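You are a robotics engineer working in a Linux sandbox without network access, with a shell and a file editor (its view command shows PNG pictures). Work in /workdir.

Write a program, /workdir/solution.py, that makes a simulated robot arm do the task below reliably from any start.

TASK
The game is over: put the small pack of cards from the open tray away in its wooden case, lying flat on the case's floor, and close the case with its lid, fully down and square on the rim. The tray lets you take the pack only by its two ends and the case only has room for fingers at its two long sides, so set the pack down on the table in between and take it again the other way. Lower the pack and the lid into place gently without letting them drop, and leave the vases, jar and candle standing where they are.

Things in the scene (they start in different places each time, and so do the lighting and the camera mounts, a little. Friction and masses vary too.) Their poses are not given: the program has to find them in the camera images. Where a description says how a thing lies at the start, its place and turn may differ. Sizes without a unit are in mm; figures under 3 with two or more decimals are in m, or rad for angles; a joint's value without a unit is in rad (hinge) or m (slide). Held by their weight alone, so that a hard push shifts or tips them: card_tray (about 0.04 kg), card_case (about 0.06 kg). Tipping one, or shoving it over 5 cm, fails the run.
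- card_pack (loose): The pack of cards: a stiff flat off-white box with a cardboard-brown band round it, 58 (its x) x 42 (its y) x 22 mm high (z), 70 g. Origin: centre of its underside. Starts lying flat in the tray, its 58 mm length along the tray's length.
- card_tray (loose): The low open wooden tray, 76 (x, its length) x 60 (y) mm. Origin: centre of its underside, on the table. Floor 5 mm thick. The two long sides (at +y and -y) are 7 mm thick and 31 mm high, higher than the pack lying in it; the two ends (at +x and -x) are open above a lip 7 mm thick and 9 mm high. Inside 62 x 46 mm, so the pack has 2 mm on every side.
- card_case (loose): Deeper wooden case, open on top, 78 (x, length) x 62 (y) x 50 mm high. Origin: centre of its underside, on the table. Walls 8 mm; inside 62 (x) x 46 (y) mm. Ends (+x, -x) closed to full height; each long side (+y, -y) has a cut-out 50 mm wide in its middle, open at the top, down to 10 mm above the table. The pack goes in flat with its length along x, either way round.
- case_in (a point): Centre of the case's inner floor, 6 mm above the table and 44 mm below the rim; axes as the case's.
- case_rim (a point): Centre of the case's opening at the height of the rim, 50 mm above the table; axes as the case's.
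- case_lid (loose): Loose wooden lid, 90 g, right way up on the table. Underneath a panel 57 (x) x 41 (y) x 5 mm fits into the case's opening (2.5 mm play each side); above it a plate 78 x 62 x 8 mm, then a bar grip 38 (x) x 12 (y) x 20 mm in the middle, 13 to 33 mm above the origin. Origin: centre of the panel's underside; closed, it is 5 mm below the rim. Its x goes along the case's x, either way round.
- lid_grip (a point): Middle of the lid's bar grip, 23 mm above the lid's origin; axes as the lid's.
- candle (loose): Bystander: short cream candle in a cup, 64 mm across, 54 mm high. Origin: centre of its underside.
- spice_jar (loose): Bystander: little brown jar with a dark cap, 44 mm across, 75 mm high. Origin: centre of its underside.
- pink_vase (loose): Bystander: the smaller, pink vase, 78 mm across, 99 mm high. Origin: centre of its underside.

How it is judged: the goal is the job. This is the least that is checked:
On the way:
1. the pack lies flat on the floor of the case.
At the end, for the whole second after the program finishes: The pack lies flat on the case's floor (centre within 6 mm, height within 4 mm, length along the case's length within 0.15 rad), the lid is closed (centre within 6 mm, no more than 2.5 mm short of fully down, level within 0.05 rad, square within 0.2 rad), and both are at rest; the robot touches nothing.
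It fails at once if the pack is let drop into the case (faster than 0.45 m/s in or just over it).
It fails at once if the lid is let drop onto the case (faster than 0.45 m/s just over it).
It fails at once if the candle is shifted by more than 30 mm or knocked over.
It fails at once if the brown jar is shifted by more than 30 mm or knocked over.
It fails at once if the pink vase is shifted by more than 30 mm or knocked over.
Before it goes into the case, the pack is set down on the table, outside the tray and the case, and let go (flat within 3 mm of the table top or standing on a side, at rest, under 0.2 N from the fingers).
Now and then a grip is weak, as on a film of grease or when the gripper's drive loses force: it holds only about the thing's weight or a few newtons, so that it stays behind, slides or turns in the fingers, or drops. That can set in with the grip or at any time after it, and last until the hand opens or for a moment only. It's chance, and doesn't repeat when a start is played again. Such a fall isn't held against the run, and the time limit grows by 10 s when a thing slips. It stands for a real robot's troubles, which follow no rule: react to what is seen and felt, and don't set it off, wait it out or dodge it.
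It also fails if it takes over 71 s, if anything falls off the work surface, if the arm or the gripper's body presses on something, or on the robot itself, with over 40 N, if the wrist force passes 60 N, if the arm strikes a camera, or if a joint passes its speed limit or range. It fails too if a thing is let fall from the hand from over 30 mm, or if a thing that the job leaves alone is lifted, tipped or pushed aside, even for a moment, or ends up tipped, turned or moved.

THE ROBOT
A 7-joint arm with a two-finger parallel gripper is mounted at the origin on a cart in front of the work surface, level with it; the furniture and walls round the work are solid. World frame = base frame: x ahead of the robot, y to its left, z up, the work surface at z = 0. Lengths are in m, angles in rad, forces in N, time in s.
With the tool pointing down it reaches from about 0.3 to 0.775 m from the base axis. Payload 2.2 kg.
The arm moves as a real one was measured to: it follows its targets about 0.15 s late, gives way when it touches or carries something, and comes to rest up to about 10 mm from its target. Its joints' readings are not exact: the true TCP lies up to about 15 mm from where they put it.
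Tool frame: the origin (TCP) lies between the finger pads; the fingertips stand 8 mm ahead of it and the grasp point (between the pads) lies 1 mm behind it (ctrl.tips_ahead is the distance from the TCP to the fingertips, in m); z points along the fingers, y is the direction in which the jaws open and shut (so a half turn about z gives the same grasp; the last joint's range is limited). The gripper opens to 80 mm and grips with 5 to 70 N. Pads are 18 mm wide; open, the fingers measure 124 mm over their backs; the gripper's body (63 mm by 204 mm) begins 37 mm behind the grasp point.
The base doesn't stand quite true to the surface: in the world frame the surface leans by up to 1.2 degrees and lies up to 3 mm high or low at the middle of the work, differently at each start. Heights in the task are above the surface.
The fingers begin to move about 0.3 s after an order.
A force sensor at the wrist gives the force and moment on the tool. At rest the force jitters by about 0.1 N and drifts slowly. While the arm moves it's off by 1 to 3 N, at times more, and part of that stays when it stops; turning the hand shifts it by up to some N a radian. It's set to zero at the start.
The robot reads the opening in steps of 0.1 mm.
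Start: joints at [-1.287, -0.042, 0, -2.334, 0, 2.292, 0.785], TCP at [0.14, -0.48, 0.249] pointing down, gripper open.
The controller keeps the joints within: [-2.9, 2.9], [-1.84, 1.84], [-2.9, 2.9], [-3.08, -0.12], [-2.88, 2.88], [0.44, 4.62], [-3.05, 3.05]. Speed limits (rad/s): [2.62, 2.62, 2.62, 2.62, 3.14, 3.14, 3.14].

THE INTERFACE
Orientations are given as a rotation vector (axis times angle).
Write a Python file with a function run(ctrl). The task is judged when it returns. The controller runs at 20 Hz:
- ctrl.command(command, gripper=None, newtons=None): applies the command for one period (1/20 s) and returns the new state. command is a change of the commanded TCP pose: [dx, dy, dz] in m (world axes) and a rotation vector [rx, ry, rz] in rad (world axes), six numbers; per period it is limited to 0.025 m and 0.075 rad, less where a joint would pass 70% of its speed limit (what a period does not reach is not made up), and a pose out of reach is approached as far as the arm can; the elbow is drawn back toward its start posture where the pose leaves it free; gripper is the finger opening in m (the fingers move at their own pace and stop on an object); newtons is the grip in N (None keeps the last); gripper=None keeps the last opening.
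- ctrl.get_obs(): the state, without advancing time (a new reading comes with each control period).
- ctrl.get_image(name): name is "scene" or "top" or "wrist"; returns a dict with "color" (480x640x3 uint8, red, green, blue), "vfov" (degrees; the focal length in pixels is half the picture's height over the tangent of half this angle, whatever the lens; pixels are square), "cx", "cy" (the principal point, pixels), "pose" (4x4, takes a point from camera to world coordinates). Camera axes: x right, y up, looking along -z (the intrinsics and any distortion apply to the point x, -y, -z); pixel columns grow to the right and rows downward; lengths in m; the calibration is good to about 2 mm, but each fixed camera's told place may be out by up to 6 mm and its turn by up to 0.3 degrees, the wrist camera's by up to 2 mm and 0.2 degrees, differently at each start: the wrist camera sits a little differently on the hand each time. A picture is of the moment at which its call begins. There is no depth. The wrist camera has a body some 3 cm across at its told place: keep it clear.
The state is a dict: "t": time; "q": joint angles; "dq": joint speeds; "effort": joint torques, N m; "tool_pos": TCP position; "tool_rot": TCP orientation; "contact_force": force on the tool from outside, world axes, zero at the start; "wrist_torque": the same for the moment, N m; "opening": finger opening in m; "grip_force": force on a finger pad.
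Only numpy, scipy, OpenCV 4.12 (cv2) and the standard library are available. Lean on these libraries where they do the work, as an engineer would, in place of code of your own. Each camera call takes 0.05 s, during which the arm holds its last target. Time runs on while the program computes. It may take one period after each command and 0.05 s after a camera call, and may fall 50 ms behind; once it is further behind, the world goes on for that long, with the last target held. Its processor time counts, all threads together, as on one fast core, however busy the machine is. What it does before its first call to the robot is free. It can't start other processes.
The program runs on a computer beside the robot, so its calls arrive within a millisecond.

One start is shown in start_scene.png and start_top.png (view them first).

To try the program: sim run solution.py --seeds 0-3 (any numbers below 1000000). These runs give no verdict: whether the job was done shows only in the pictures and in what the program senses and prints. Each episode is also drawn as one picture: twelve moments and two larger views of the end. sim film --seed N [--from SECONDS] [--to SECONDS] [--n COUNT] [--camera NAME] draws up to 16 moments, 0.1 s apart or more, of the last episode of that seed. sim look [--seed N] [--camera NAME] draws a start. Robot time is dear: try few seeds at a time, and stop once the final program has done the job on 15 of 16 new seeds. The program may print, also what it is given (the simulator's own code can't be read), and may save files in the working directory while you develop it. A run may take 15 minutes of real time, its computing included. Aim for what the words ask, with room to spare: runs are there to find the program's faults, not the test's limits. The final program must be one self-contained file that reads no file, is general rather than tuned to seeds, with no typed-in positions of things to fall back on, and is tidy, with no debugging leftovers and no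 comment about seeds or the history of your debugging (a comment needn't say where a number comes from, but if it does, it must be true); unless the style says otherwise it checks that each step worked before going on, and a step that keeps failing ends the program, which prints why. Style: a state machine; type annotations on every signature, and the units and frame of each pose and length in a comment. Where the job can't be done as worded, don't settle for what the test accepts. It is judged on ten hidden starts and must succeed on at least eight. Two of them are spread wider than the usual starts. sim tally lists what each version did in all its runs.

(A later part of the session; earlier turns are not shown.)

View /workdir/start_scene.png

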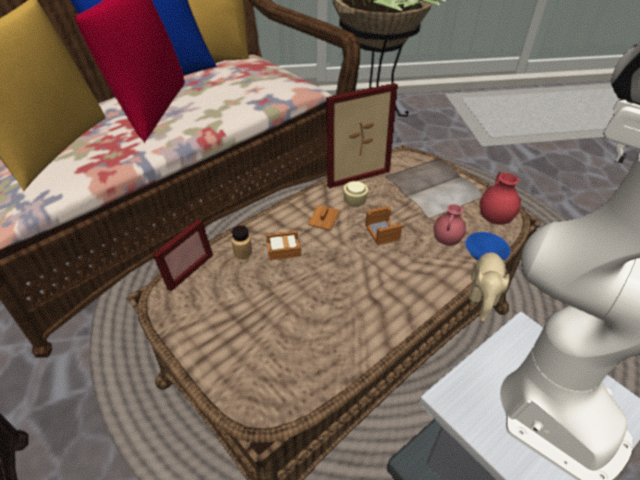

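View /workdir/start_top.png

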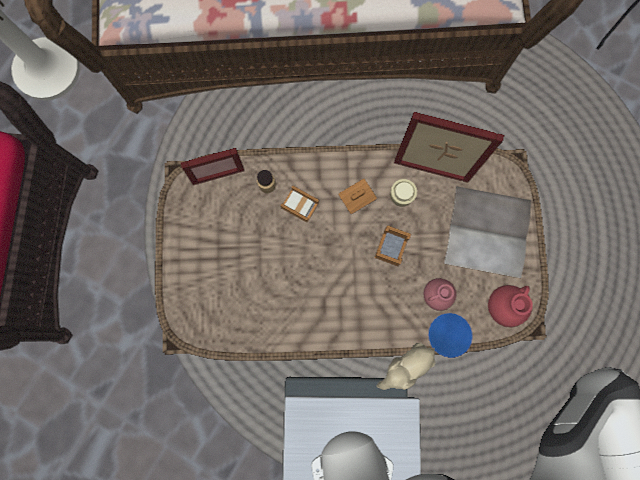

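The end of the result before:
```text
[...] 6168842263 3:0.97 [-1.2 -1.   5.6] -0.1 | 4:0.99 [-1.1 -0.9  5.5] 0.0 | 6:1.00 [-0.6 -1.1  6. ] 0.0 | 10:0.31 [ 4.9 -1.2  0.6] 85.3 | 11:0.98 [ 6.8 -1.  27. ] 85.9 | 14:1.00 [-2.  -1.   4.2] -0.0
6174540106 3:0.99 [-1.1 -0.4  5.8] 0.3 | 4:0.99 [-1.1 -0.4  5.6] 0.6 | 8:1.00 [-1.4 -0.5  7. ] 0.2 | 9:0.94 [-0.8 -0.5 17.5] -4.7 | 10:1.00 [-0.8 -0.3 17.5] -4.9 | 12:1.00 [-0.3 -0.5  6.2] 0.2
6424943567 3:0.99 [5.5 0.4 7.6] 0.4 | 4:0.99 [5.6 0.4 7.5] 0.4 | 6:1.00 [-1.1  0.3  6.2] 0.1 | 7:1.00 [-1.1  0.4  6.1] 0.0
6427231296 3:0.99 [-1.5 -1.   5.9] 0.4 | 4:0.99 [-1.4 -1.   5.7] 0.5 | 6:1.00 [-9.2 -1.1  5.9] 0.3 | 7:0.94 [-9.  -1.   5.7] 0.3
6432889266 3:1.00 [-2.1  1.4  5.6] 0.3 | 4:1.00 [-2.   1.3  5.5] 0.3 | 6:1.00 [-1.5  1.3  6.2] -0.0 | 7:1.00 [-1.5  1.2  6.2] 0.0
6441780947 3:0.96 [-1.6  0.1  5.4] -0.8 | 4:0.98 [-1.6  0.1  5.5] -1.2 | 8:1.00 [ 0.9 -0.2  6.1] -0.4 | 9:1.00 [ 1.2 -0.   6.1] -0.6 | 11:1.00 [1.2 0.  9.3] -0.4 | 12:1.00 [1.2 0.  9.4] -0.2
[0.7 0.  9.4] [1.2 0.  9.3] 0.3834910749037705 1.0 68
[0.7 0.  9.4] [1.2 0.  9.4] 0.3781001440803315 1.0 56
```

```bash
cd /workdir; wc -l solution.py; awk 'length>100{print FILENAME": "FNR": "length}' src/*.py | wc -l; awk 'length>104{print FILENAME": "FNR": "length}' src/*.py; cat src/g_job.py
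```

```bash
cd /workdir; cat src/c_vision.py src/d_scene.py
```

```bash
cd /workdir; sim run dev.py --seeds 52,40,100,101
```

```text
1437 solution.py
13
src/f_plan.py: 45: 106
src/g_job.py: 58: 105
src/g_job.py: 218: 106
src/g_job.py: 337: 106
# ----------------------------------------------------------------------------- state machine

class State(Enum):
    SURVEY = auto()
    LIFT_PACK_OUT = auto()
    SET_DOWN = auto()
    TAKE_PACK_BY_SIDES = auto()
    INSERT_PACK = auto()
    CHECK_PACK = auto()
    TAKE_LID = auto()
    CLOSE_CASE = auto()
    CHECK_LID = auto()
    FIND_AGAIN = auto()
    DONE = auto()


MAX_VISITS = 6  # to any one state
LOOK_HEIGHT = 0.085  # m from the table to the TCP for a close look
SEARCH_HEIGHT = 0.16  # m from the table to the TCP for finding a lost thing


class Job:
    """One method per state; each checks its own result and returns the next state."""

    def __init__(self, ctrl: Any) -> None:
        self.ctrl = ctrl
        self.arm = Arm(ctrl)
        self.things: dict[Shape, Body] = {}
        self.unmeasured = {TRAY, PACK, CASE, LID}  # seen by the top camera only
        self.bystanders = np.empty((0, 4))  # cylinders: x, y (m, world), radius, height (m)
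        self.spots = np.empty((0, 3))  # places on the table: x, y (m, world), room around (m)
        self.level = 0.0  # m, world z of the table where it was last measured
        self.subject = PACK  # the thing being worked on
        self.hold: Array | None = None  # its pose in the tool frame, while it is carried
        self.opening = WIDE_OPEN  # m to which the fingers open to let it go
        self.vain_searches = 0  # in a row; each makes the next one wider

    def run(self) -> None:
        steps: dict[State, Callable[[], State]] = {
            State.SURVEY: self.survey, State.LIFT_PACK_OUT: self.lift_pack_out,
            State.SET_DOWN: self.set_down, State.TAKE_PACK_BY_SIDES: self.take_pack_by_sides,
            State.INSERT_PACK: self.insert_pack, State.CHECK_PACK: self.check_pack,
            State.TAKE_LID: self.take_lid, State.CLOSE_CASE: self.close_case,
            State.CHECK_LID: self.check_lid, State.FIND_AGAIN: self.find_again}
        state, visits, trouble = State.SURVEY, Counter(), "no fault was noticed"
        while state is not State.DONE:
            visits[state] += 1
            if visits[state] > MAX_VISITS:
                print(f"Giving up: {state.name} was tried {MAX_VISITS} times. Last trouble: {trouble}.")
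                return
            print(f"{self.ctrl.get_obs()['t']:5.1f} s  {state.name}")
            try:
                state = steps[state]()
            except StepFailed as failure:
                trouble = f"{self.subject.name}: {failure}"
                print(f"         {trouble}")
                state = self.after_failure(state)
        print(f"{self.ctrl.get_obs()['t']:5.1f} s  Done: the pack is in the case and the lid is closed.")

    def after_failure(self, state: State) -> State:
        """Where to go on after a step has failed."""
        if state is State.SURVEY:
            return state
        if self.arm.held_width is not None:
            return state if state is State.SET_DOWN else State.SET_DOWN
        if self.hold is not None:
            self.things[self.subject] = Body(self.subject, self.arm.last_held @ self.hold)
            self.hold = None
        return State.FIND_AGAIN

    # States

    def survey(self) -> State:
        """Find everything in the top camera's picture."""
        view = View(self.ctrl.get_image("top"))
        start = make_pose(WORK_CENTRE)
        for group in ([Body(TRAY, start), Body(PACK, raised(start, TRAY_FLOOR))],
                      [Body(CASE, start)], [Body(LID, start)]):
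            group, score = locate(view, group)
            if score < 0.35:
                raise StepFailed(f"the top camera does not show the {group[0].shape.name}")
            self.things.update({body.shape: body for body in group})
        self.bystanders = find_bystanders(view)
        self.spots = find_free_spots(view)
        return State.LIFT_PACK_OUT

    def lift_pack_out(self) -> State:
        """Take the pack whichever way it can be had: out of the tray, that is by its ends."""
        grasp = self.choose_grasp(self.things[PACK], grasp_options(PACK, (0, 1, 2)))
        view = self.approach(grasp)
        if TRAY in self.unmeasured and PACK in self.unmeasured:
            self.measure(view, TRAY, riders=[PACK])
            self.refine(view, PACK, RESTING)
        else:
            self.refine(view, PACK, LOOSE)
            if self.is_seated(PACK):
                return State.CHECK_PACK
        self.pick(grasp)
        return State.SET_DOWN

    def set_down(self) -> State:
        """Put the carried thing on a free part of the table, flat, and let go."""
        goal = self.choose_resting_place()
        self.travel(raised(goal, 0.025))
        self.measure_hold(*self.arm.look())
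        goal = self.resting_hand(goal[:2, 3], yaw_of(goal))
        self.arm.lower(goal, speed=0.03, overshoot=12 * MM)
        self.release()
        if self.subject is LID:
            return State.TAKE_LID
        return State.TAKE_PACK_BY_SIDES if tilt_of(self.things[PACK].pose) < 0.2 else State.FIND_AGAIN

    def take_pack_by_sides(self) -> State:
        """Check that the pack lies flat on the table and take it as the case needs."""
        plan = self.insertion_grasp()
        options = [(replace(plan, side=side), 0.0) for side in (1, -1)]
        grasp = self.choose_grasp(self.things[PACK], options, then=plan.hand(self.seat(PACK)))
        self.measure(self.approach(grasp, 0.06), PACK)
        if not self.pack_is_on_table():
            raise StepFailed("it does not lie flat on the table")
        self.pick(grasp)
        return State.INSERT_PACK

    def insert_pack(self) -> State:
        """Lower the pack on to the case's floor and let go."""
        # Deep in the case only the floor can stop it: early, if it has slid in the fingers.
        self.put_in_case(entry=CASE_RIM - CASE_FLOOR, speed=0.024, stand_off=0.0,
                         near_enough=0.014)
        return State.CHECK_PACK

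    def check_pack(self) -> State:
        view = self.inspect_case()
        self.refine(view, PACK, SETTLED)
        if not self.is_seated(PACK):
            raise StepFailed("it does not lie flat on the case's floor")
        return State.TAKE_LID

    def take_lid(self) -> State:
        self.subject = LID
        grasp = self.choose_grasp(self.things[LID], grasp_options(LID, (0, 1)))
        view = self.approach(grasp)
        if LID in self.unmeasured:
            self.measure(view, LID)
        else:
            self.refine(view, LID, SETTLED if tilt_of(self.things[LID].pose) < 0.1 else LOOSE)
            if self.is_seated(LID):
                return State.CHECK_LID
        self.pick(grasp)
        return State.CLOSE_CASE

    def close_case(self) -> State:
        """Lower the lid on to the rim and let go."""
        # Standing off shows the lid's edge against the pack instead of against more wood.
        self.put_in_case(entry=CASE_RIM - LID_CLOSED, speed=0.016, stand_off=0.012,
                         near_enough=0.003)
        return State.CHECK_LID

    def check_lid(self) -> State:
        view = self.inspect_case()
        self.refine(view, LID, SETTLED)
        if not self.is_seated(LID):
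            raise StepFailed("it is not fully down and square on the rim")
        return State.DONE

    def find_again(self) -> State:
        """Look for the thing from above and go on from however it now lies."""
        self.arm.open(self.opening)
        self.arm.jaw_target = WIDE_OPEN
        near = np.append(self.things[self.subject].centre[:2], self.level)
        widening = 0.06 * min(self.vain_searches, 3)  # m
        self.vain_searches += 1
        self.travel(hand_pose(near + (SEARCH_HEIGHT + widening) * UP, yaw_of(self.arm.reference)))
        view, _ = self.arm.look()
        knocked = [body.shape for body in self.others(PACK, self.subject)
                   if np.linalg.norm(body.centre[:2] - near[:2]) < 0.1]
        for shape in knocked:
            with suppress(StepFailed):
                self.remeasure(view, shape, ignore=self.subject)
        fit = find_fallen(view, self.subject, near, 0.12 + widening, self.others(self.subject))
        if not fit.good:
            raise StepFailed("it cannot be seen where it was lost")
        self.vain_searches = 0
        self.things[self.subject] = face_up(fit.body)
        self.unmeasured.discard(self.subject)
        for shape in knocked:
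            with suppress(StepFailed):
                self.remeasure(view, shape)
        if self.subject is LID:
            if fit.body.pose[2, 2] < 0.7:
                raise StepFailed("it has fallen over")
            return State.CHECK_LID if self.is_seated(LID) else State.TAKE_LID
        if self.is_seated(PACK):
            return State.CHECK_PACK
        return State.TAKE_PACK_BY_SIDES if self.pack_is_on_table() else State.LIFT_PACK_OUT

    # What is where

    def others(self, *shapes: Shape | None) -> list[Body]:
        return [body for shape, body in self.things.items() if shape not in shapes]

    def seat(self, shape: Shape, turn: float = 0.0) -> Body:
        """The pack or the lid where it belongs, turned by `turn` (rad) from the case's axes."""
        height = CASE_FLOOR if shape is PACK else LID_CLOSED
        return Body(shape, self.things[CASE].pose @ make_pose(height * UP, turn * UP))

    def is_seated(self, shape: Shape) -> bool:
        error = np.linalg.inv(self.seat(shape).pose) @ self.things[shape].pose  # the seat's frame
        height, tilt = (4 * MM, 0.1) if shape is PACK else (3 * MM, 0.045)
        return bool(np.linalg.norm(error[:2, 3]) < 5 * MM and abs(error[2, 3]) < height
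                    and tilt_of(error) < tilt and abs(wrap(yaw_of(error), np.pi)) < 0.14)

    def pack_is_on_table(self) -> bool:
        """Whether the pack lies flat on the table with room for fingers at its long sides."""
        pack, grasp, others = self.things[PACK], Grasp(1, 1, 0.0, 6 * MM), self.others(PACK)
        nearest = min(np.linalg.norm((body.centre - pack.centre)[:2]) for body in others)
        return bool(tilt_of(pack.pose) < 0.12 and abs(pack.pose[2, 3] - self.level) < 0.012
                    and nearest > 0.045
                    and not obstruction(grasp.hand(pack), grasp.width(PACK), grasp.opening(PACK), others))

    def refine(self, view: View, shape: Shape, spread: Array, ignore: Shape | None = None) -> None:
        """Correct a thing's pose, already about right, from a wrist picture."""
        fit = fit_outline(view, self.things[shape], self.others(shape, ignore), spread, (12, 6, 3))
        if not fit.good:
            raise StepFailed(f"the {shape.name} does not look as expected")
        self.things[shape] = fit.body
        self.unmeasured.discard(shape)

    def measure(self, view: View, shape: Shape, riders: Sequence[Shape] = (),
                ignore: Shape | None = None) -> None:
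        """Measure a thing that stands on the table, with `riders` in it, from a wrist picture.

        Whatever only the top camera has seen is shifted along, as it shares that camera's error.
        """
        before, others = self.things[shape], self.others(shape, *riders, ignore)
        turns = np.radians([0, -6, 6]) + [[0], [np.pi]] * np.array(PACK in (shape, *riders))
        group, _ = search(view, [self.things[s] for s in (shape, *riders)], others, 0.03,
                          np.unique(turns))
        fit = fit_outline(view, group[0], [*group[1:], *others], ROUGH, (14, 7, 3))
        if not fit.good:
            raise StepFailed(f"the {shape.name} is not where it was expected")
        correction = fit.body.pose @ np.linalg.inv(group[0].pose)
        self.things.update({body.shape: Body(body.shape, correction @ body.pose) for body in group})
        shift = fit.body.pose[:3, 3] - before.pose[:3, 3] if shape in self.unmeasured else np.zeros(3)
        shift[2] = fit.body.pose[2, 3] - self.level
        self.unmeasured -= {shape, *riders}
        for other in self.unmeasured:
            self.things[other] = Body(other, make_pose(shift) @ self.things[other].pose)
        self.bystanders[:, :2] += shift[:2]
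        self.spots[:, :2] += shift[:2]
        self.level += shift[2]

    def remeasure(self, view: View, shape: Shape, ignore: Shape | None = None) -> None:
        """Measure a thing on the table that may have been knocked since it was last seen."""
        if shape not in self.unmeasured:
            with suppress(StepFailed):
                return self.refine(view, shape, NUDGED, ignore)
        self.measure(view, shape, [PACK] if shape is CASE and self.subject is LID else [], ignore)

    def measure_hold(self, view: View, hand: Array) -> bool:
        """Measure how the carried thing sits in the hand; True if it sits square and deep."""
        shape, others = self.subject, self.others(self.subject)
        fit = fit_outline(view, Body(shape, hand @ self.hold), others, IN_HAND, (12, 6, 3))
        if fit.support < 0.75:
            # It may have slid toward the fingertips or swung about the jaws' axis.
            guesses = [hand @ make_pose(slide * UP, (0, swing, 0)) @ self.hold
                       for slide in (0.0, 5 * MM, 10 * MM)
                       for swing in (0.0, -0.2, 0.2, -0.45, 0.45, -0.8, 0.8)]
            fit = max([fit, *(fit_outline(view, Body(shape, guess), others, LOOSE, (16, 7, 3))
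                              for guess in guesses)], key=merit)
        if not fit.good:
            return False
        self.things[shape] = fit.body
        self.hold = np.linalg.inv(hand) @ fit.body.pose
        middle = transform(self.hold, GRIP_BLOCK[shape][0])  # m, tool frame
        return bool(tilt_of(self.hold) < 0.14 and middle[2] < 0.0145 and abs(middle[0]) < 0.0145)

    # Choices

    def place(self, hand: Array) -> Array:
        """A tool pose as x and y (m, world), height above the table (m) and yaw (rad)."""
        return np.array([hand[0, 3], hand[1, 3], hand[2, 3] - self.level, yaw_of(hand)])

    def cost(self, hand: Array, opening: float) -> float:
        """Cost of going to a tool pose (world): lack of room, and the turn that it takes."""
        return float(crowding(self.place(hand)[None], self.bystanders, hand_parts(opening))[0]
                     + 0.12 * abs(turn_between(self.arm.reference, hand))
                     + 20 * (abs(wrist_angle(hand)) > WRIST_RANGE))

    def choose_grasp(self, body: Body, options: Sequence[tuple[Grasp, float]],
                     then: Array | None = None) -> Grasp:
        """The cheapest grasp of a body; `then` is the tool pose (world) to be reached with it."""
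        costs = {}
        for grasp, cost in options:
            if abs(body.pose[2, grasp.axis]) < 0.6:
                hand, opening = grasp.hand(body), grasp.opening(body.shape)
                hits = obstruction(hand, grasp.width(body.shape), opening, self.others(body.shape))
                costs[grasp] = (cost + self.cost(hand, opening) + 2 * min(hits, 1) + 0.3 * hits
                                + 3 * abs(body.pose[2, grasp.axis])
                                + (0 if then is None else 0.12 * abs(turn_between(hand, then))))
        if not costs:
            raise StepFailed("it lies in no way that it can be taken")
        return min(costs, key=costs.get)

    def insertion_grasp(self) -> Grasp:
        """The grasp of the pack that leaves the hand most room at the case."""
        return self.choose_grasp(self.seat(PACK), grasp_options(PACK, (1,)))

    def resting_hand(self, spot: Array, yaw: float) -> Array:
        """Tool pose (world) at `spot` (m, world x and y) that lays the carried thing on the table.

        A thing held askew is levelled by tilting the hand, less far toward the camera's side.
        What is left of its tilt is too little for it to stay standing.
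        """
        normal = self.hold[:3, 2]  # tool frame
        swing = wrap(np.arctan2(normal[0], normal[2]) + 0.35, np.pi) - 0.35
        pitch = np.clip(-swing, -0.35, 0.7) if abs(normal[1]) < 0.7 else 0.0
        hand = hand_pose((*spot, 0.0), yaw) @ make_pose((0, 0, 0), (0, pitch, 0))
        lowest = Body(self.subject, hand @ self.hold).corners[:, 2].min()
        return raised(hand, self.level - lowest)

    def choose_resting_place(self) -> Array:
        """Tool pose (world) for setting the carried thing down: roomy, and on the way to the case."""
        here, case = self.arm.reference, self.things[CASE]
        final = self.insertion_grasp().hand(self.seat(PACK)) if self.subject is PACK else here
        by_ends = self.subject is PACK and abs(self.hold[1, 0]) > 0.7
        cylinders = np.vstack([self.bystanders, self.thing_cylinders()])
        spots = self.spots[:, :2]
        apart = np.linalg.norm(spots[:, None] - cylinders[:, :2], axis=2) - cylinders[:, 2]
        room = np.minimum(self.spots[:, 2], apart.min(1))
        base = (2 * np.linalg.norm(spots - here[:2, 3], axis=1)
                + 3 * np.linalg.norm(spots - case.centre[:2], axis=1)
                + 40 * np.maximum(0.09 - room, 0))

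        def crowding_at(yaw: float) -> Array:
            places = np.column_stack([spots, np.full((len(spots), 2), (0.015, yaw))])
            wrist = wrap(np.arctan2(spots[:, 1], spots[:, 0]) + np.pi / 4 - yaw)
            return crowding(places, cylinders, hand_parts(WIDE_OPEN)) + 20 * (np.abs(wrist) > WRIST_RANGE)

        crowded = [crowding_at(yaw_of(final) + quarters * np.pi / 2) for quarters in range(4)]
        choices = []
        for quarters in range(4):
            crosswise = quarters % 2 != by_ends  # it would lie across the case's direction
            regrasp = np.minimum(crowded[1], crowded[3]) if crosswise else crowded[0]
            costs = base + crowded[quarters] + regrasp
            hand = self.resting_hand(spots[costs.argmin()], yaw_of(final) + quarters * np.pi / 2)
            turning = abs(turn_between(here, hand)) + abs(turn_between(hand, final)) + np.pi * crosswise
            # Pointing the fingers away from the base straightens the wrist, which is singular.
            outward = max(hand[:2, 2] @ unit(hand[:2, 3]) - 0.2, 0.0)
            choices.append((costs.min() + 0.15 * turning + 3 * outward, hand))
        return min(choices, key=lambda choice: choice[0])[1]

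    def thing_cylinders(self) -> Array:
        """Cylinders that cover the tray, the case, the pack and the lid, unless it is carried."""
        carried = self.subject if self.hold is not None else None
        return np.vstack([as_cylinders(body, self.level) for body in self.others(carried)])

    # Actions

    def travel(self, goal: Array) -> None:
        """Go to a tool pose (world), just high enough to clear everything on the way."""
        start = self.arm.reference
        parts = hand_parts(max(self.arm.obs["opening"], self.arm.jaw_target))
        if self.hold is not None:
            corners = transform(self.hold, self.subject.corners)  # m, tool frame
            low, high = corners.min(0), corners.max(0)
            parts = np.vstack([parts, [*(low + high)[:2] / 2, *(high - low)[:2] / 2, -high[2]]])
        places = np.array([self.place(blend(start, goal, s)) for s in np.linspace(0, 1, 30)])
        places[:, 2] = 0.0
        level, upright = gaps(places, np.vstack([self.bystanders, self.thing_cylinders()]), parts)
        # What the hand is close to at either end counts only if the way leads closer still.
        margin = np.clip(np.minimum(level[0], level[-1]) - 3 * MM, 4 * MM, 0.025)
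        needed = np.max(-upright[level < margin], initial=-parts[:, 4].min()) + 0.018
        self.arm.travel(goal, self.level + needed, 0.4 if self.hold is None else 0.28)

    def approach(self, grasp: Grasp, height: float = LOOK_HEIGHT) -> View:
        """Hover over the subject, the TCP at least `height` (m) above the table, and look."""
        body = self.things[self.subject]
        hand = grasp.hand(body)
        self.arm.jaw_target = WIDE_OPEN
        z = max(self.level + height, body.corners[:, 2].max() + 0.035)
        self.travel(hand_pose((*hand[:2, 3], z), yaw_of(hand)))
        self.arm.jaw_target = self.opening = grasp.opening(self.subject)
        return self.arm.look()[0]

    def pick(self, grasp: Grasp) -> None:
        """Go down to the subject, grip it, lift it and check that it has come along."""
        body = self.things[self.subject]
        hand = min((replace(grasp, side=side).hand(body) for side in (1, -1)),
                   key=lambda pose: abs(wrap(yaw_of(pose) - yaw_of(self.arm.reference))))
        short = self.arm.lower(hand, speed=0.06, gate=0.016, play=3 * MM)
        if short > 4 * MM:
            raise StepFailed(f"the hand was stopped {short / MM:.0f} mm short of it")
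        self.arm.grip(grasp.width(self.subject))
        self.hold = np.linalg.inv(self.arm.pose) @ body.pose
        self.hold[1, 3] -= transform(self.hold, GRIP_BLOCK[self.subject][0])[1]
        self.arm.move(raised(self.arm.reference, 0.03), 0.06)
        if not self.measure_hold(*self.arm.look()):
            raise StepFailed("it does not sit square in the fingers")
        if self.arm.grip_is_weak:
            self.arm.lower(hand, speed=0.03)
            self.release()
            raise StepFailed("the grip is too weak to carry it, so it was put back")

    def release(self) -> None:
        """Let go of the carried thing and draw the fingers up clear of it."""
        self.things[self.subject] = face_up(Body(self.subject, self.arm.pose @ self.hold))
        self.hold, self.arm.held_width, self.arm.jaw_target = None, None, self.opening
        self.arm.unload()
        self.arm.open(self.opening)
        self.arm.move(raised(self.arm.reference, 0.022), 0.1)

    def put_in_case(self, entry: float, speed: float, stand_off: float, near_enough: float) -> None:
        """Bring the carried thing to its seat in the case and let go.

        It meets the rim `entry` (m) above its seat and goes in at `speed` (m/s). The case is first
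        measured with the thing a little above the rim and `stand_off` (m) back along the tool's x.
        If it is stopped more than `near_enough` (m) above its seat, it is raised and tried again.
        """
        def seated_hand(turn: float) -> Array:
            return self.seat(self.subject, turn).pose @ np.linalg.inv(self.hold)

        turn = min((0.0, np.pi), key=lambda angle: self.cost(seated_hand(angle), self.opening))
        for _ in range(3):
            self.travel(raised(seated_hand(turn), entry + 0.02) @ make_pose((-stand_off, 0, 0)))
            view, hand = self.arm.look()
            self.things[self.subject] = Body(self.subject, hand @ self.hold)
            if self.subject is PACK:
                self.measure(view, CASE)
            if not self.measure_hold(view, hand):
                raise StepFailed("it has shifted in the fingers")
            self.remeasure(view, CASE)
            short = self.arm.lower(seated_hand(turn), speed, overshoot=3 * MM, gate=entry)
            if short < near_enough:
                self.release()
                return
            print(f"         {self.subject.name}: caught {short / MM:.1f} mm above its seat")
        raise StepFailed("it keeps catching on the case")

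    def inspect_case(self) -> View:
        """Look at the case from just above, with the hand empty, and measure it again."""
        above = self.things[self.subject].corners[:, 2].max() + 0.025
        position = (*self.things[CASE].centre[:2], max(self.level + LOOK_HEIGHT, above))
        self.travel(hand_pose(position, yaw_of(self.arm.reference)))
        view, _ = self.arm.look()
        self.remeasure(view, CASE)
        return view


def run(ctrl: Any) -> None:
    """Entry point: do the job with the given robot controller."""
    cv2.setNumThreads(1)
    Job(ctrl).run()
```

```text
# ------------------------------------------------------------------------------------ vision

class View:
    """A picture with its pinhole model and its colour channels relative to the table's."""

    def __init__(self, image: dict[str, Any], gripper: Body | None = None) -> None:
        self.colour = image["color"].astype(np.float32)
        self.pose = np.asarray(image["pose"])  # camera to world
        self.eye = self.pose[:3, 3]  # m, world
        self.size = np.array(self.colour.shape[1::-1])  # pixels, width and height
        self.focal = self.size[1] / 2 / np.tan(np.radians(image["vfov"]) / 2)  # pixels
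        self.principal = np.array([image["cx"], image["cy"]])  # pixels
        self.occluders = [gripper] if gripper else []
        red, green, blue = cv2.split(cv2.log(cv2.GaussianBlur(self.colour, (3, 3), 0.6) + 3))
        self.warmth, self.greenness, self.brightness = red - blue, green - (red + blue) / 2, green
        table = self._table_pixels()
        for channel in (self.warmth, self.greenness, self.brightness):
            channel -= np.median(channel[::4, ::4][table])

    def _table_pixels(self) -> Array:
        """Mask, over every fourth pixel, of the commonest warm colour in front of the robot."""
        rows, columns = np.mgrid[0:self.size[1]:4, 0:self.size[0]:4]
        ground = self.on_plane(np.stack([columns, rows], -1), 0.0)  # m, world
        warmth = self.warmth[::4, ::4]
        ahead = (ground[..., 0] > REACH[0]) & (np.linalg.norm(ground, axis=-1) < REACH[1])
        votes, edges = np.histogram(warmth[ahead], bins=25, range=(0.1, 0.6))
        mode = edges[np.convolve(votes, [1, 2, 1], "same").argmax()] + 0.01
        table = ahead & (np.abs(warmth - mode) < 0.06)
        return table if table.any() else np.ones_like(table)

    def project(self, points: Array) -> Array:
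        """Pixels at which points (m, world) appear."""
        local = (points - self.eye) @ self.pose[:3, :3]
        return self.principal + self.focal * local[..., :2] * (1, -1) / -local[..., 2:]

    def rays(self, pixels: Array) -> Array:
        """Unit directions (world) through pixels."""
        flat = (pixels - self.principal) * (1, -1) / self.focal
        return unit(np.concatenate([flat, -np.ones_like(flat[..., :1])], -1) @ self.pose[:3, :3].T)

    def on_plane(self, pixels: Array, height: float) -> Array:
        """Points (m, world) seen at pixels, taken to lie at z = `height` (m)."""
        rays = self.rays(pixels)
        return self.eye + rays * (height - self.eye[2]) / np.minimum(rays[..., 2:], -1e-3)

    def contains(self, pixels: Array, border: float = 0.0) -> Array:
        """Whether pixels lie at least `border` pixels inside the picture."""
        return ((pixels >= border) & (pixels <= self.size - 1 - border)).all(-1)

    def cast(self, pixels: Array, bodies: Sequence[Body],
             occlude: bool = True) -> tuple[Array, Array]:
        """Material expected at each of n pixels, and its distance (m) from the camera."""
        rays = self.rays(pixels)
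        material, distance = np.zeros(len(rays), int), np.full(len(rays), np.inf)
        for body in [*bodies, *self.occluders] if occlude else bodies:
            eye = (self.eye - body.pose[:3, 3]) @ body.pose[:3, :3]  # m, the body's frame
            inverse = 1 / ((rays @ body.pose[:3, :3]).T + 1e-12)
            low = (body.shape.low - eye)[..., None] * inverse
            high = (body.shape.high - eye)[..., None] * inverse
            entry, leave = np.minimum(low, high).max(1), np.maximum(low, high).min(1)
            entry[(entry > leave) | (entry < 0)] = np.inf
            nearest = entry.min(0)
            material = np.where(nearest < distance, body.shape.materials[entry.argmin(0)], material)
            distance = np.minimum(distance, nearest)
        return material, distance


def sample(channel: Array, pixels: Array) -> Array:
    """A picture interpolated at a two-dimensional array of pixels."""
    return cv2.remap(channel, pixels.astype(np.float32), None, cv2.INTER_LINEAR,
                     borderMode=cv2.BORDER_REPLICATE)


def ramp(values: Array, zero: float, one: float) -> Array:
    """A soft threshold: 0 at `zero` and 1 at `one`."""
    return np.clip((values - zero) / (one - zero), 0, 1).astype(np.float32)


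@dataclass
class Outline:
    """Points of a body's visible edges across which its colour should change."""
    points: Array  # m, the body's frame
    pixels: Array
    normals: Array  # unit vectors in the picture
    behind: Array  # material expected against the normal
    ahead: Array  # material expected along the normal
    top: Array  # whether the pack's white top lies against the normal
    flank: Array  # whether another of its white faces does
    crease: Array  # whether the point lies between the pack's top and one of its flanks


def outline(view: View, body: Body, others: Sequence[Body]) -> Outline:
    """The edges of `body` that `view` should show, given the `others` in the scene."""
    shape = body.shape
    sight = transform(np.linalg.inv(body.pose), view.eye) - shape.points  # m, the body's frame
    faces = np.stack([shape.face_a, shape.face_b])
    facing = (faces * sight).sum(2) > 0
    upward = facing & (faces @ body.pose[2, :3] > 0.9)
    paper = (shape.radii > 0) & (shape is PACK)
    crease = paper & facing.all(0) & upward.any(0)
    keep = crease | np.where(shape.radii > 0, facing[0] != facing[1], facing.any(0))
    faces, upward, paper, crease = faces[:, keep], upward[:, keep], paper[keep], crease[keep]
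    radii, along = shape.radii[keep, None], np.cross(*faces)
    # `outward` leads across the edge: off the body, or at a crease from the top to the flank.
    outward = unit(np.cross(along, sight[keep]))
    away = faces.sum(0) - 2 * (crease[:, None] * upward[..., None] * faces).sum(0)
    outward *= np.sign((outward * away).sum(1, keepdims=True))
    # On a rounded crease the top's light reaches most of the way round to the flank.
    bulge = np.where(crease[:, None], unit(faces.sum(0) + 0.6 * away), outward)
    points = shape.points[keep] + radii * bulge
    pixels, on_edge, off_edge = (view.project(transform(body.pose, points + MM * direction))
                                 for direction in (0, along, outward))
    normals = unit(on_edge - pixels)[:, ::-1] * (1, -1)
    normals *= np.sign((normals * (off_edge - pixels)).sum(1, keepdims=True))
    distance = np.linalg.norm(transform(body.pose, points) - view.eye, axis=1)
    # The blocks are cast with sharp edges, which stand out beyond the rounded ones.
    step = np.clip(1.5 * MM * view.focal / distance, 1.0, 3.5)[:, None]  # pixels
    beyond = step + 0.42 * radii * view.focal / distance[:, None]
    probes = np.concatenate([pixels - step * normals, pixels, pixels + beyond * normals])
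    materials, depths = (a.reshape(3, -1) for a in view.cast(probes, [body, *others]))
    behind, _, ahead = materials
    paper &= behind == Material.PAPER
    top = paper & upward.any(0)
    contrast = ((COLOUR_CLASS[behind] != COLOUR_CLASS[ahead])
                & (np.abs(WARMTH[behind] - WARMTH[ahead]) > 0.15))
    seen = (view.contains(pixels, 5) & (depths[1] > distance - 2.5 * radii[:, 0] - MM)
            & (materials != Material.ROBOT).all(0)
            & np.where(crease, paper & (ahead == Material.PAPER),
                       contrast | top & (ahead == Material.FELT)))
    fields = (points, pixels, normals, behind, ahead, top, paper & ~top, crease)
    return Outline(*(field[seen] for field in fields))


def find_edges(view: View, line: Outline, span: int) -> tuple[Array, Array]:
    """Offset (pixels, up to `span` along each normal) of the real edge, and whether found."""
    across = 1.5 * line.normals[:, None, ::-1] * (1, -1)

    def scan(channel: Array, offsets: Array) -> Array:
        """A channel at offsets (pixels) along each normal, averaged along the edge."""
        track = line.pixels[:, None] + offsets[..., None] * line.normals[:, None]
        return sum(sample(channel, track + k * across) for k in (-1, 0, 1)) / 3

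    def sides(channel: Array) -> tuple[Array, Array]:
        """A channel just behind and just ahead of every candidate offset."""
        values = scan(channel, np.arange(-span - 3, span + 4))
        means = (values[:, :-2] + values[:, 1:-1] + values[:, 2:]) / 3
        return means[:, :-4], means[:, 4:]

    behind, ahead = sides(view.warmth)
    expected = WARMTH[line.ahead] - WARMTH[line.behind]
    score = (ahead - behind) / np.where(np.abs(expected) > 0.15, expected, np.inf)[:, None]
    for warmth, material in ((behind, line.behind[:, None]), (ahead, line.ahead[:, None])):
        score -= 4 * np.maximum(np.abs(warmth - WARMTH[material]) - WARMTH_PLAY[material], 0)
    if line.top.any() or line.flank.any():
        # The pack's top is told from felt by being bright. Its flanks take on the colour of
        # whichever lamp lights them, so any sharp change of colour serves as their edge.
        inside, outside = sides(view.brightness)
        dim = ramp(inside, 0.22, 0.08)
        change = np.linalg.norm([(ahead - behind) / 0.2, (outside - inside) / 0.4,
                                 np.subtract(*sides(view.greenness)) / 0.07], axis=0)
        sharp = np.tanh(change) * dim * ramp(behind, 0.2, 0.1)
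        # A crease is a lasting step in brightness, unlike the thin dark line of the box's flap.
        beyond = scan(view.brightness, np.arange(2 - span, span + 8))
        brightest = np.lib.stride_tricks.sliding_window_view(beyond, 6, axis=1).max(2)
        drop = inside - np.where(line.crease[:, None], np.maximum(outside, brightest), outside)
        lit = np.maximum(score, np.tanh(drop / 0.5)) - dim
        score = np.where(line.top[:, None], lit, np.maximum(score, line.flank[:, None] * sharp))
    score -= 0.2 * np.linspace(-1, 1, 2 * span + 1) ** 2
    # The fine position comes from how much of the plain side's colour each pixel holds. The other
    # side, the wooden one or else the body's own, darkens toward its rounded edge.
    direction = np.where(line.ahead == Material.WOOD, -1, 1)
    offsets = (score.argmax(1) - span)[:, None] + direction[:, None] * np.arange(-2.5, 3.0, 0.5)
    colour = scan(view.colour, offsets)
    shaded, change = colour[:, :1], colour[:, -1:] - colour[:, :1]
    hue = change - (change * unit(shaded)).sum(2, keepdims=True) * unit(shaded)
    axis = np.where(np.linalg.norm(hue, axis=2, keepdims=True) > 7, hue, change)
    share = ((colour - shaded) * axis).sum(2) / np.maximum((axis * axis).sum(2), 1e-6)
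    width = np.trapezoid(np.clip(share, -0.2, 1.2), dx=0.5, axis=1)  # pixels of the plain side
    return offsets[:, -1] - direction * width, score.max(1) > 0.3


@dataclass
class Fit:
    body: Body
    support: float  # share of the expected outline that the picture confirms
    count: int  # confirmed outline points

    @property
    def good(self) -> bool:
        return self.support > 0.6 and self.count >= 15


def fit_outline(view: View, guess: Body, others: Sequence[Body], spread: Array,
                spans: Sequence[int] = (10, 5, 3)) -> Fit:
    """Fit a body's outline to a picture, searching `spans` pixels in successive rounds.

    `spread` is the guess's standard deviation: three shifts (m) and three turns (rad), world axes.
    """
    step, body, support, count = np.zeros(6), guess, 0.0, 0
    for span in spans:
        line = outline(view, body, others)
        if len(line.points) < 8:
            return Fit(guess, 0.0, 0)
        offsets, found = find_edges(view, line, span)
        points, normals = line.points[found], line.normals[found]
        edges = line.pixels[found] + offsets[found, None] * normals
        scale = span / 5  # pixels; greater misses count as outliers

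        def misses(trial: Array) -> Array:
            pixels = view.project(transform(displaced(guess.pose, trial * spread), points))
            return ((pixels - edges) * normals).sum(1)

        def residuals(trial: Array) -> Array:
            miss = misses(trial) / scale
            return np.concatenate([np.sign(miss) * np.sqrt(np.log1p(miss ** 2)), trial])

        step = least_squares(residuals, step, method="lm", xtol=1e-3, ftol=1e-3, max_nfev=60).x
        body = Body(guess.shape, displaced(guess.pose, step * spread))
        count = int((np.abs(misses(step)) < 1.3).sum())
        support = count / max((found | ~line.crease).sum(), 1)  # even light hides creases
    return Fit(body, support, count)


def level_grid(centre: Array, cells: int, pitch: float) -> Array:
    """Points (m, world) of a level square grid reaching `cells` steps of `pitch` (m) each way."""
    ticks = np.arange(-cells, cells + 1) * pitch
    return centre + np.stack([*np.meshgrid(ticks, ticks), np.zeros((len(ticks),) * 2)], -1)


def colour_classes(view: View, pixels: Array) -> Array:
    """How brown, how grey and how white (each 0 to 1) a two-dimensional array of pixels is."""
    warmth, greenness, brightness = (
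        sample(channel, pixels) for channel in (view.warmth, view.greenness, view.brightness))
    cool, bright = ramp(warmth, -0.06, -0.15), ramp(brightness, 0.05, 0.25)
    return np.dstack([ramp(warmth, 0.1, 0.3) * ramp(greenness, -0.14, -0.08),
                      cool * (1 - bright), cool * bright])


def explained_area(view: View, body: Body, others: Sequence[Body]) -> float:
    """Area (square pixels) that looks more as expected with a body in the scene than without."""
    corners = view.project(body.corners)
    low, high = np.clip([corners.min(0), corners.max(0)], 0, view.size - 1)
    pixels = np.stack(np.meshgrid(*np.linspace(low, high, 32).T), -1)
    brown, grey, white = colour_classes(view, pixels).reshape(-1, 3).T
    # The pack's shaded faces look grey.
    likeness = np.array([1 - brown - grey - white, brown, grey, white + 0.8 * grey])
    present, absent = (COLOUR_CLASS[view.cast(pixels.reshape(-1, 2), bodies)[0]]
                       for bodies in ([body, *others], others))
    return float((present.choose(likeness) - absent.choose(likeness)).mean() * np.prod(high - low))


def search(view: View, group: Sequence[Body], others: Sequence[Body], radius: float,
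           turns: Sequence[float] = (0.0,), pitch: float = 2 * MM) -> tuple[list[Body], float]:
    """Slide a group of bodies up to `radius` (m) and turn it by `turns` (rad) to match a picture.

    Returns the group where its colours match best, and a score that is 1 for a perfect match.
    """
    centre = group[0].centre
    half, margin = round(60 * MM / pitch), round(radius / pitch)  # cells
    grid = level_grid(centre, half + margin, pitch)
    pixels = view.project(grid)
    seen = colour_classes(view, pixels)
    if others or view.occluders:
        # Colours that the others account for are no evidence, and the gripper hides things.
        known = view.cast(pixels[::2, ::2].reshape(-1, 2), others)[0]
        known = known.reshape(half + margin + 1, -1).repeat(2, 0).repeat(2, 1)[:-1, :-1]
        seen -= COLOUR_CLASS[known][..., None] == (1, 2, 3)
        seen[known == Material.ROBOT] = 0
    seen[~view.contains(pixels)] = 0
    radii = np.linalg.norm(grid[half:-half, half:-half, :2], axis=-1)
    out_of_reach = (radii < REACH[0] - 0.05) | (radii > REACH[1] + 0.05)
    inner = pixels[margin:-margin, margin:-margin]
    border = np.ones((2 * round(8 * MM / pitch) + 1,) * 2, np.uint8)
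    best, best_score = list(group), -np.inf
    for turn in turns:
        spin = make_pose(centre, turn * UP) @ make_pose(-centre)
        turned = [Body(body.shape, spin @ body.pose) for body in group]
        material = view.cast(inner.reshape(-1, 2), turned, occlude=False)[0]
        classes = COLOUR_CLASS[material].reshape(inner.shape[:2])
        region = cv2.dilate((classes > 0).astype(np.uint8), border)
        template = np.dstack([np.where(classes == k, 1, -0.7) * region for k in (1, 2, 3)])
        match = cv2.matchTemplate(seen, template.astype(np.float32), cv2.TM_CCORR)
        match[out_of_reach] = -np.inf
        _, peak, _, place = cv2.minMaxLoc(match)
        score = peak / max(np.count_nonzero(classes), 1)
        if score > best_score:
            shift = make_pose([*(np.array(place) - margin) * pitch, 0.0])
            best, best_score = [Body(body.shape, shift @ body.pose) for body in turned], score
    return best, best_score


# ------------------------------------------------------------------------ survey and clearance

WORK_CENTRE = np.array([sum(REACH) / 2, 0.0, 0.0])  # m, world: the middle of the reach ahead
WORK_RADIUS = 0.42  # m searched around it
HALF_TURN = np.radians(np.arange(0, 180, 15))
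FULL_TURN = np.radians(np.arange(0, 360, 15))  # the pack's band is off centre

# Standard deviations of a guessed pose: shifts (m) and turns (rad), world axes.
SURVEYED = np.array([8 * MM, 8 * MM, 0.1 * MM, 0.001, 0.001, 0.15])  # flat at z = 0
ROUGH = np.array([8 * MM, 8 * MM, 8 * MM, 0.02, 0.02, 0.1])  # on the table, not yet seen close
NUDGED = np.array([3 * MM, 3 * MM, 1.5 * MM, 0.005, 0.005, 0.04])  # measured, perhaps since pushed
RESTING = np.array([3 * MM, 3 * MM, 0.3 * MM, 0.003, 0.003, 0.08])  # on a measured floor
SETTLED = np.array([4 * MM, 4 * MM, 4 * MM, 0.05, 0.05, 0.08])  # just let go of
IN_HAND = np.array([2 * MM, 2 * MM, 2 * MM, 0.02, 0.02, 0.04])
LOOSE = np.array([8 * MM, 8 * MM, 12 * MM, 0.25, 0.25, 0.25])  # fallen


def locate(view: View, group: Sequence[Body]) -> tuple[list[Body], float]:
    """Find a group anywhere in the work area of a fixed camera's picture; also gives a score."""
    turns = HALF_TURN if len(group) == 1 else FULL_TURN
    group, _ = search(view, group, [], WORK_RADIUS, turns, 4 * MM)
    group, score = search(view, group, [], 0.02, np.radians(np.arange(-16, 17, 4)))
    fit = fit_outline(view, group[0], group[1:], SURVEYED, (3, 3))
    correction = fit.body.pose @ np.linalg.inv(group[0].pose)
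    return [Body(body.shape, correction @ body.pose) for body in group], score


def find_disc(view: View, likeness: Array, radius: float, height: float) -> Array:
    """Centre (m, world x and y) of the disc of `radius` (m), at z = `height` (m), in a mask."""
    pitch = 2.5 * MM
    grid = level_grid(WORK_CENTRE + height * UP, round(WORK_RADIUS / pitch), pitch)
    rings = np.linalg.norm(level_grid(np.zeros(3), round(1.4 * radius / pitch), pitch), axis=-1)
    template = np.select([rings < radius, rings < 1.4 * radius], [1.0, -1.0])
    match = cv2.filter2D(sample(likeness, view.project(grid)), -1, template)
    match[np.linalg.norm(grid[..., :2], axis=-1) > REACH[1] + 0.08] = -np.inf
    match[grid[..., 0] < REACH[0] + 0.03] = -np.inf
    return grid[np.unravel_index(match.argmax(), match.shape)][:2]


def find_bystanders(view: View) -> Array:
    """Everything else that stands on the table, as upright cylinders: x, y, radius, top (m)."""
    cream = ramp(view.brightness, 0.1, 0.3) * ramp(view.greenness, 0.0, 0.025) \
        * ramp(view.warmth, 0.1, 0.0)
    dark = ramp(view.brightness, -0.4, -0.65) * ramp(view.warmth, 0.15, 0.05) \
        * ramp(view.greenness, -0.25, -0.18)
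    red = ramp(view.greenness, -0.1, -0.16) * ramp(view.warmth, -0.25, -0.15)
    candle = find_disc(view, cream, 0.032, 0.05)
    jar = find_disc(view, dark, 0.020, 0.072)
    vase = find_disc(view, red, 0.039, 0.035)
    cylinders = [(*candle, 0.032, 0.054), (*jar, 0.022, 0.075),
                 (*vase, 0.039, 0.05), (*vase, 0.033, 0.085), (*vase, 0.022, 0.099)]
    # The other red things, picture frames and the big vase, are taken to be tall.
    mask = cv2.morphologyEx((red > 0.5).astype(np.uint8), cv2.MORPH_OPEN, np.ones((3, 3)))
    for contour in cv2.findContours(mask, cv2.RETR_EXTERNAL, cv2.CHAIN_APPROX_NONE)[0]:
        for x, y, _ in view.on_plane(contour[::5, 0], 0.02):
            apart = min(np.hypot(x - vase[0], y - vase[1]) - 0.055,
                        np.hypot(x - jar[0], y - jar[1]) - 0.03)
            if apart > 0 and REACH[0] < x and np.hypot(x, y) < REACH[1] + 0.1 and len(contour) > 30:
                cylinders.append((x, y, 0.005, 0.2))
    return np.array(cylinders)


def find_free_spots(view: View) -> Array:
    """The roomiest places on the bare table in easy reach: x, y (m, world), room around (m)."""
    pitch = 2.5 * MM
    grid = level_grid(WORK_CENTRE, round(WORK_RADIUS / pitch), pitch)
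    warmth, greenness, brightness = (
        np.abs(cv2.blur(sample(channel, view.project(grid)), (3, 3)))
        for channel in (view.warmth, view.greenness, view.brightness))
    covered = ((warmth > 0.1) | (greenness > 0.045) | (brightness > 0.6)).astype(np.uint8)
    covered = cv2.morphologyEx(covered, cv2.MORPH_OPEN, np.ones((3, 3)))
    room = cv2.distanceTransform(1 - covered, cv2.DIST_L2, 5) * pitch
    spots = np.dstack([grid[..., :2], room])[::8, ::8].reshape(-1, 3)
    spots = spots[(spots[:, 0] > REACH[0] + 0.09) & (np.hypot(*spots[:, :2].T) < REACH[1] - 0.1)]
    return spots[np.argsort(-spots[:, 2])[:200]]


def as_cylinders(body: Body, level: float) -> Array:
    """Upright cylinders that cover a body: x, y, radius, top above the table at `level` (m)."""
    top = body.corners[:, 2].max() - level
    size = body.shape.high.max(0) - body.shape.low.min(0)
    spots = body.shape.centre + size / 4 * [(1, 1, 0), (1, -1, 0), (-1, 1, 0), (-1, -1, 0)]
    return np.array([(x, y, np.hypot(*size[:2]) / 4, top) for x, y, _ in transform(body.pose, spots)])


def hand_parts(opening: float) -> Array:
    """The hand from below (m, tool frame): centre x and y, half sizes, underside above the TCP."""
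    return np.array([
        (0.0, 0.0, 0.011, opening / 2 + 0.022, -0.008),  # fingers
        (0.0, 0.0, 0.022, 0.103, 0.038),  # ends of the gripper's body
        (0.0, 0.0, 0.032, 0.070, 0.040),  # its middle
        (0.069, 0.009, 0.018, 0.018, 0.065),  # wrist camera
        (0.0, 0.0, 0.055, 0.055, 0.100)])  # wrist


def gaps(places: Array, cylinders: Array, parts: Array) -> tuple[Array, Array]:
    """Level and upright gaps (m) from each hand part to each cylinder: [place, part, cylinder].

    A place is the TCP's x and y (m, world), its height above the table (m) and the tool's yaw.
    """
    x, y, height, yaw = (places[:, k, None, None] for k in range(4))
    dx, dy = cylinders[:, 0] - x, cylinders[:, 1] - y
    along = np.abs(dx * np.cos(yaw) + dy * np.sin(yaw) - parts[:, 0:1]) - parts[:, 2:3]
    across = np.abs(dx * np.sin(yaw) - dy * np.cos(yaw) - parts[:, 1:2]) - parts[:, 3:4]
    level = (np.hypot(np.maximum(along, 0), np.maximum(across, 0))
             + np.minimum(np.maximum(along, across), 0) - cylinders[:, 2])
    return level, height + parts[:, 4:5] - cylinders[:, 3]


def crowding(places: Array, cylinders: Array, parts: Array) -> Array:
    """For each place, a cost that is 0 with 25 mm of room, 1 on touching and more beyond."""
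    level, upright = gaps(places, cylinders, parts)
    room = np.maximum(level, 2 * upright).min(2)
    return ((np.maximum(0.025 - room, 0) / 0.025) ** 2).sum(1)
```

```text
seed 52: ran (52.4 s, 1.3 s of it while the program computed)
  peaks (forces smoothed over 0.04 s; joint_speed as a share of its limit): {'wrist_N': 5.21, 'joint_speed': 0.42}
  printed:
      0.1 s  SURVEY
      0.7 s  LIFT_PACK_OUT
                fit 2 pack [-0.3  1.3  0.5] [ 0.1 -0.  -0.6] 0.84 74
                grasp Grasp(axis=0, side=1, slide=0.0, lift=0.006) yaw -27 crowd 0.00
                lower: end 0.2  2.3s  maxlat 1.5  rot [ 0.  -0.1  0. ] F [-0.2 -0.3 -0.4 -0.2]
      9.9 s  SET_DOWN
                lower: end -1.2  1.7s  maxlat 4.4  rot [0.1 0.1 0.6] F [-0.6 -1.   2.6  2.1]
     15.8 s  TAKE_PACK_BY_SIDES
                grasp Grasp(axis=1, side=-1, slide=0.0, lift=0.009000000000000001) yaw -25 crowd 0.00
                lower: end 0.2  1.9s  maxlat 0.5  rot [-0.1 -0.  -0.3] F [ 0.1  0.  -0.  -0.1]
     21.3 s  INSERT_PACK
                lower: end 0.3  3.9s  maxlat 0.7  rot [-0.2  0.1  0.1] F [-0.5  0.8  3.3  2.8]
     28.9 s  CHECK_PACK
                seat pack [-0.9  0.6  0.1] tilt 0.2 yaw -0.1
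     30.6 s  TAKE_LID
                grasp Grasp(axis=1, side=-1, slide=0.0, lift=0.003) yaw 48 crowd 0.00
                lower: end 0.2  2.2s  maxlat 2.6  rot [ 0.  -0.   0.2] F [ 0.1 -0.2  0.1  0.1]
     36.9 s  CLOSE_CASE
                fit 11 lid [ 0.9 -0.5  0.1] [-0.3  0.2 -0. ] 0.82 41
                lower: end 5.5  1.9s  maxlat 2.3  rot [-0.1 -0.7 -0.2] F [-0.3 -0.6  2.4  0.2]
             lid: caught 5.5 mm above its seat
                fit 12 lid [ 1.2 -0.6 -0.1] [ 0.6 -0.3  0.1] 0.80 41
                lower: end 0.7  2.3s  maxlat 0.7  rot [-0.3  0.1  0. ] F [-1.  -0.7 13.5  1.9]
     45.8 s  CHECK_LID
                seat lid [ 1.4 -0.5  0.9] tilt 0.1 yaw -0.0
     47.1 s  Done: the pack is in the case and the lid is closed.
       moved: candle jar vase [0.  0.1 0. ] tray 0.3
    data/r_6586795074.pkl weak at []
seed 40: ran (48.93 s, 1.13 s of it while the program computed)
  peaks (forces smoothed over 0.04 s; joint_speed as a share of its limit): {'wrist_N': 3.25, 'joint_speed': 0.44}
  printed:
      0.1 s  SURVEY
      0.6 s  LIFT_PACK_OUT
                grasp Grasp(axis=0, side=1, slide=0.0, lift=0.006) yaw -21 crowd 0.00
                lower: end 0.2  2.5s  maxlat 1.9  rot [-0.  -0.1  0. ] F [ 0.2  0.1 -0.   0.1]
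      9.7 s  SET_DOWN
                lower: end 1.0  1.5s  maxlat 5.1  rot [-0.  -0.2  0. ] F [0.7 1.  1.2 1.4]
     15.3 s  TAKE_PACK_BY_SIDES
                grasp Grasp(axis=1, side=1, slide=0.011, lift=0.006) yaw -8 crowd 0.00
                lower: end 0.2  1.9s  maxlat 0.5  rot [0.1 0.  0.4] F [-0.3 -0.1 -0.1 -0.1]
     20.8 s  INSERT_PACK
                lower: end 3.0  4.2s  maxlat 1.5  rot [ 0.   0.1 -0.1] F [-0.   1.6  3.2  3.1]
     28.4 s  CHECK_PACK
                seat pack [-1.3  0.4  1.5] tilt 0.9 yaw -0.3
     30.1 s  TAKE_LID
                grasp Grasp(axis=1, side=-1, slide=0.0, lift=0.003) yaw -5 crowd 0.04
                lower: end 0.2  2.5s  maxlat 2.2  rot [ 0.1 -0.   0. ] F [0.2 0.4 0.2 0.1]
     36.2 s  CLOSE_CASE
                lower: end 0.8  2.2s  maxlat 0.7  rot [0.1 0.2 0. ] F [0.3 1.4 2.9 3. ]
     42.2 s  CHECK_LID
                seat lid [-0.8  0.8  1.2] tilt 0.3 yaw 0.0
     43.9 s  Done: the pack is in the case and the lid is closed.
       moved: candle jar vase [0.  0.  1.1] tray 1.4
    data/r_6589312424.pkl weak at [10.8]
seed 100: ran (47.89 s, 1.04 s of it while the program computed)
  peaks (forces smoothed over 0.04 s; joint_speed as a share of its limit): {'wrist_N': 8.14, 'joint_speed': 0.47}
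  printed:
      0.1 s  SURVEY
      0.6 s  LIFT_PACK_OUT
                grasp Grasp(axis=0, side=1, slide=0.0, lift=0.006) yaw -21 crowd 0.00
                lower: end 0.2  2.3s  maxlat 1.4  rot [ 0.1 -0.1  0.2] F [0.2 0.4 0.2 0.3]
      8.4 s  SET_DOWN
                lower: end 0.3  1.6s  maxlat 3.7  rot [-0.   0.1 -0.5] F [-1.  -0.3 18.2  6.5]
     13.5 s  TAKE_PACK_BY_SIDES
                grasp Grasp(axis=1, side=1, slide=0.0, lift=0.006) yaw 21 crowd 0.00
                lower: end 0.3  2.0s  maxlat 1.6  rot [ 0.2  0.1 -0.1] F [0.2 0.4 0.4 0.6]
     19.6 s  INSERT_PACK
                lower: end 0.5  4.2s  maxlat 0.5  rot [ 0.   0.1 -0. ] F [1.4 1.3 3.  3. ]
     27.4 s  CHECK_PACK
                seat pack [ 1.  -1.4  0.1] tilt 0.1 yaw 0.1
     28.6 s  TAKE_LID
                grasp Grasp(axis=1, side=1, slide=0.0, lift=0.003) yaw -41 crowd 0.04
                lower: end 0.1  2.2s  maxlat 1.3  rot [-0.1 -0.  -0.3] F [0.3 0.4 0.7 0.4]
     34.5 s  CLOSE_CASE
                lower: end 0.6  2.4s  maxlat 0.2  rot [0.  0.1 0.3] F [0.9 1.5 2.1 3. ]
     40.4 s  CHECK_LID
                seat lid [ 0.8 -0.8  0.9] tilt 0.2 yaw -0.0
     42.1 s  Done: the pack is in the case and the lid is closed.
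       moved: candle jar vase [0.  0.1 0. ] tray 0.4
    data/r_6590809138.pkl weak at []
seed 101: ran (49.0 s, 1.1 s of it while the program computed)
  peaks (forces smoothed over 0.04 s; joint_speed as a share of its limit): {'wrist_N': 6.74, 'joint_speed': 0.49}
  printed:
      0.1 s  SURVEY
      0.6 s  LIFT_PACK_OUT
                grasp Grasp(axis=0, side=1, slide=0.0, lift=0.006) yaw -2 crowd 0.00
                lower: end 0.1  2.4s  maxlat 0.8  rot [ 0.  -0.1  0. ] F [-0.   0.   0.5  0.2]
      9.6 s  SET_DOWN
                lower: end 0.3  1.6s  maxlat 4.3  rot [0.2 0.2 0.1] F [-0.9 -0.3  5.1  2.9]
     15.4 s  TAKE_PACK_BY_SIDES
                grasp Grasp(axis=1, side=-1, slide=0.0, lift=0.006) yaw -7 crowd 0.00
                lower: end 0.3  2.0s  maxlat 1.1  rot [ 0.  -0.  -0.2] F [ 0.  0. -0.  0.]
     20.8 s  INSERT_PACK
                lower: end 0.9  4.4s  maxlat 1.7  rot [-0.   0.1  0.1] F [-0.9 -1.1  9.6  1.5]
     28.6 s  CHECK_PACK
                seat pack [ 0.7 -1.2  0.7] tilt 0.3 yaw -0.2
     30.2 s  TAKE_LID
                grasp Grasp(axis=1, side=-1, slide=0.0, lift=0.003) yaw 27 crowd 0.00
                lower: end 0.0  2.3s  maxlat 0.9  rot [ 0.2  0.  -0.1] F [ 0.1  0.1  0.2 -0.2]
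     36.2 s  CLOSE_CASE
                lower: end 0.9  2.6s  maxlat 0.5  rot [0.  0.1 0. ] F [1.7 0.3 2.  2.3]
     43.2 s  CHECK_LID
                seat lid [ 1.3 -0.2  1. ] tilt 0.0 yaw 0.1
     44.3 s  Done: the pack is in the case and the lid is closed.
       moved: candle jar vase [0.  0.1 0.1] tray 0.8
    data/r_6585959125.pkl weak at []
seed 40 drawn, picture: /workdir/pics/film_35_40.png
seed 52 drawn, picture: /workdir/pics/film_35_52.png
seed 100 drawn, picture: /workdir/pics/film_35_100.png
seed 101 drawn, picture: /workdir/pics/film_35_101.png
4 run
```

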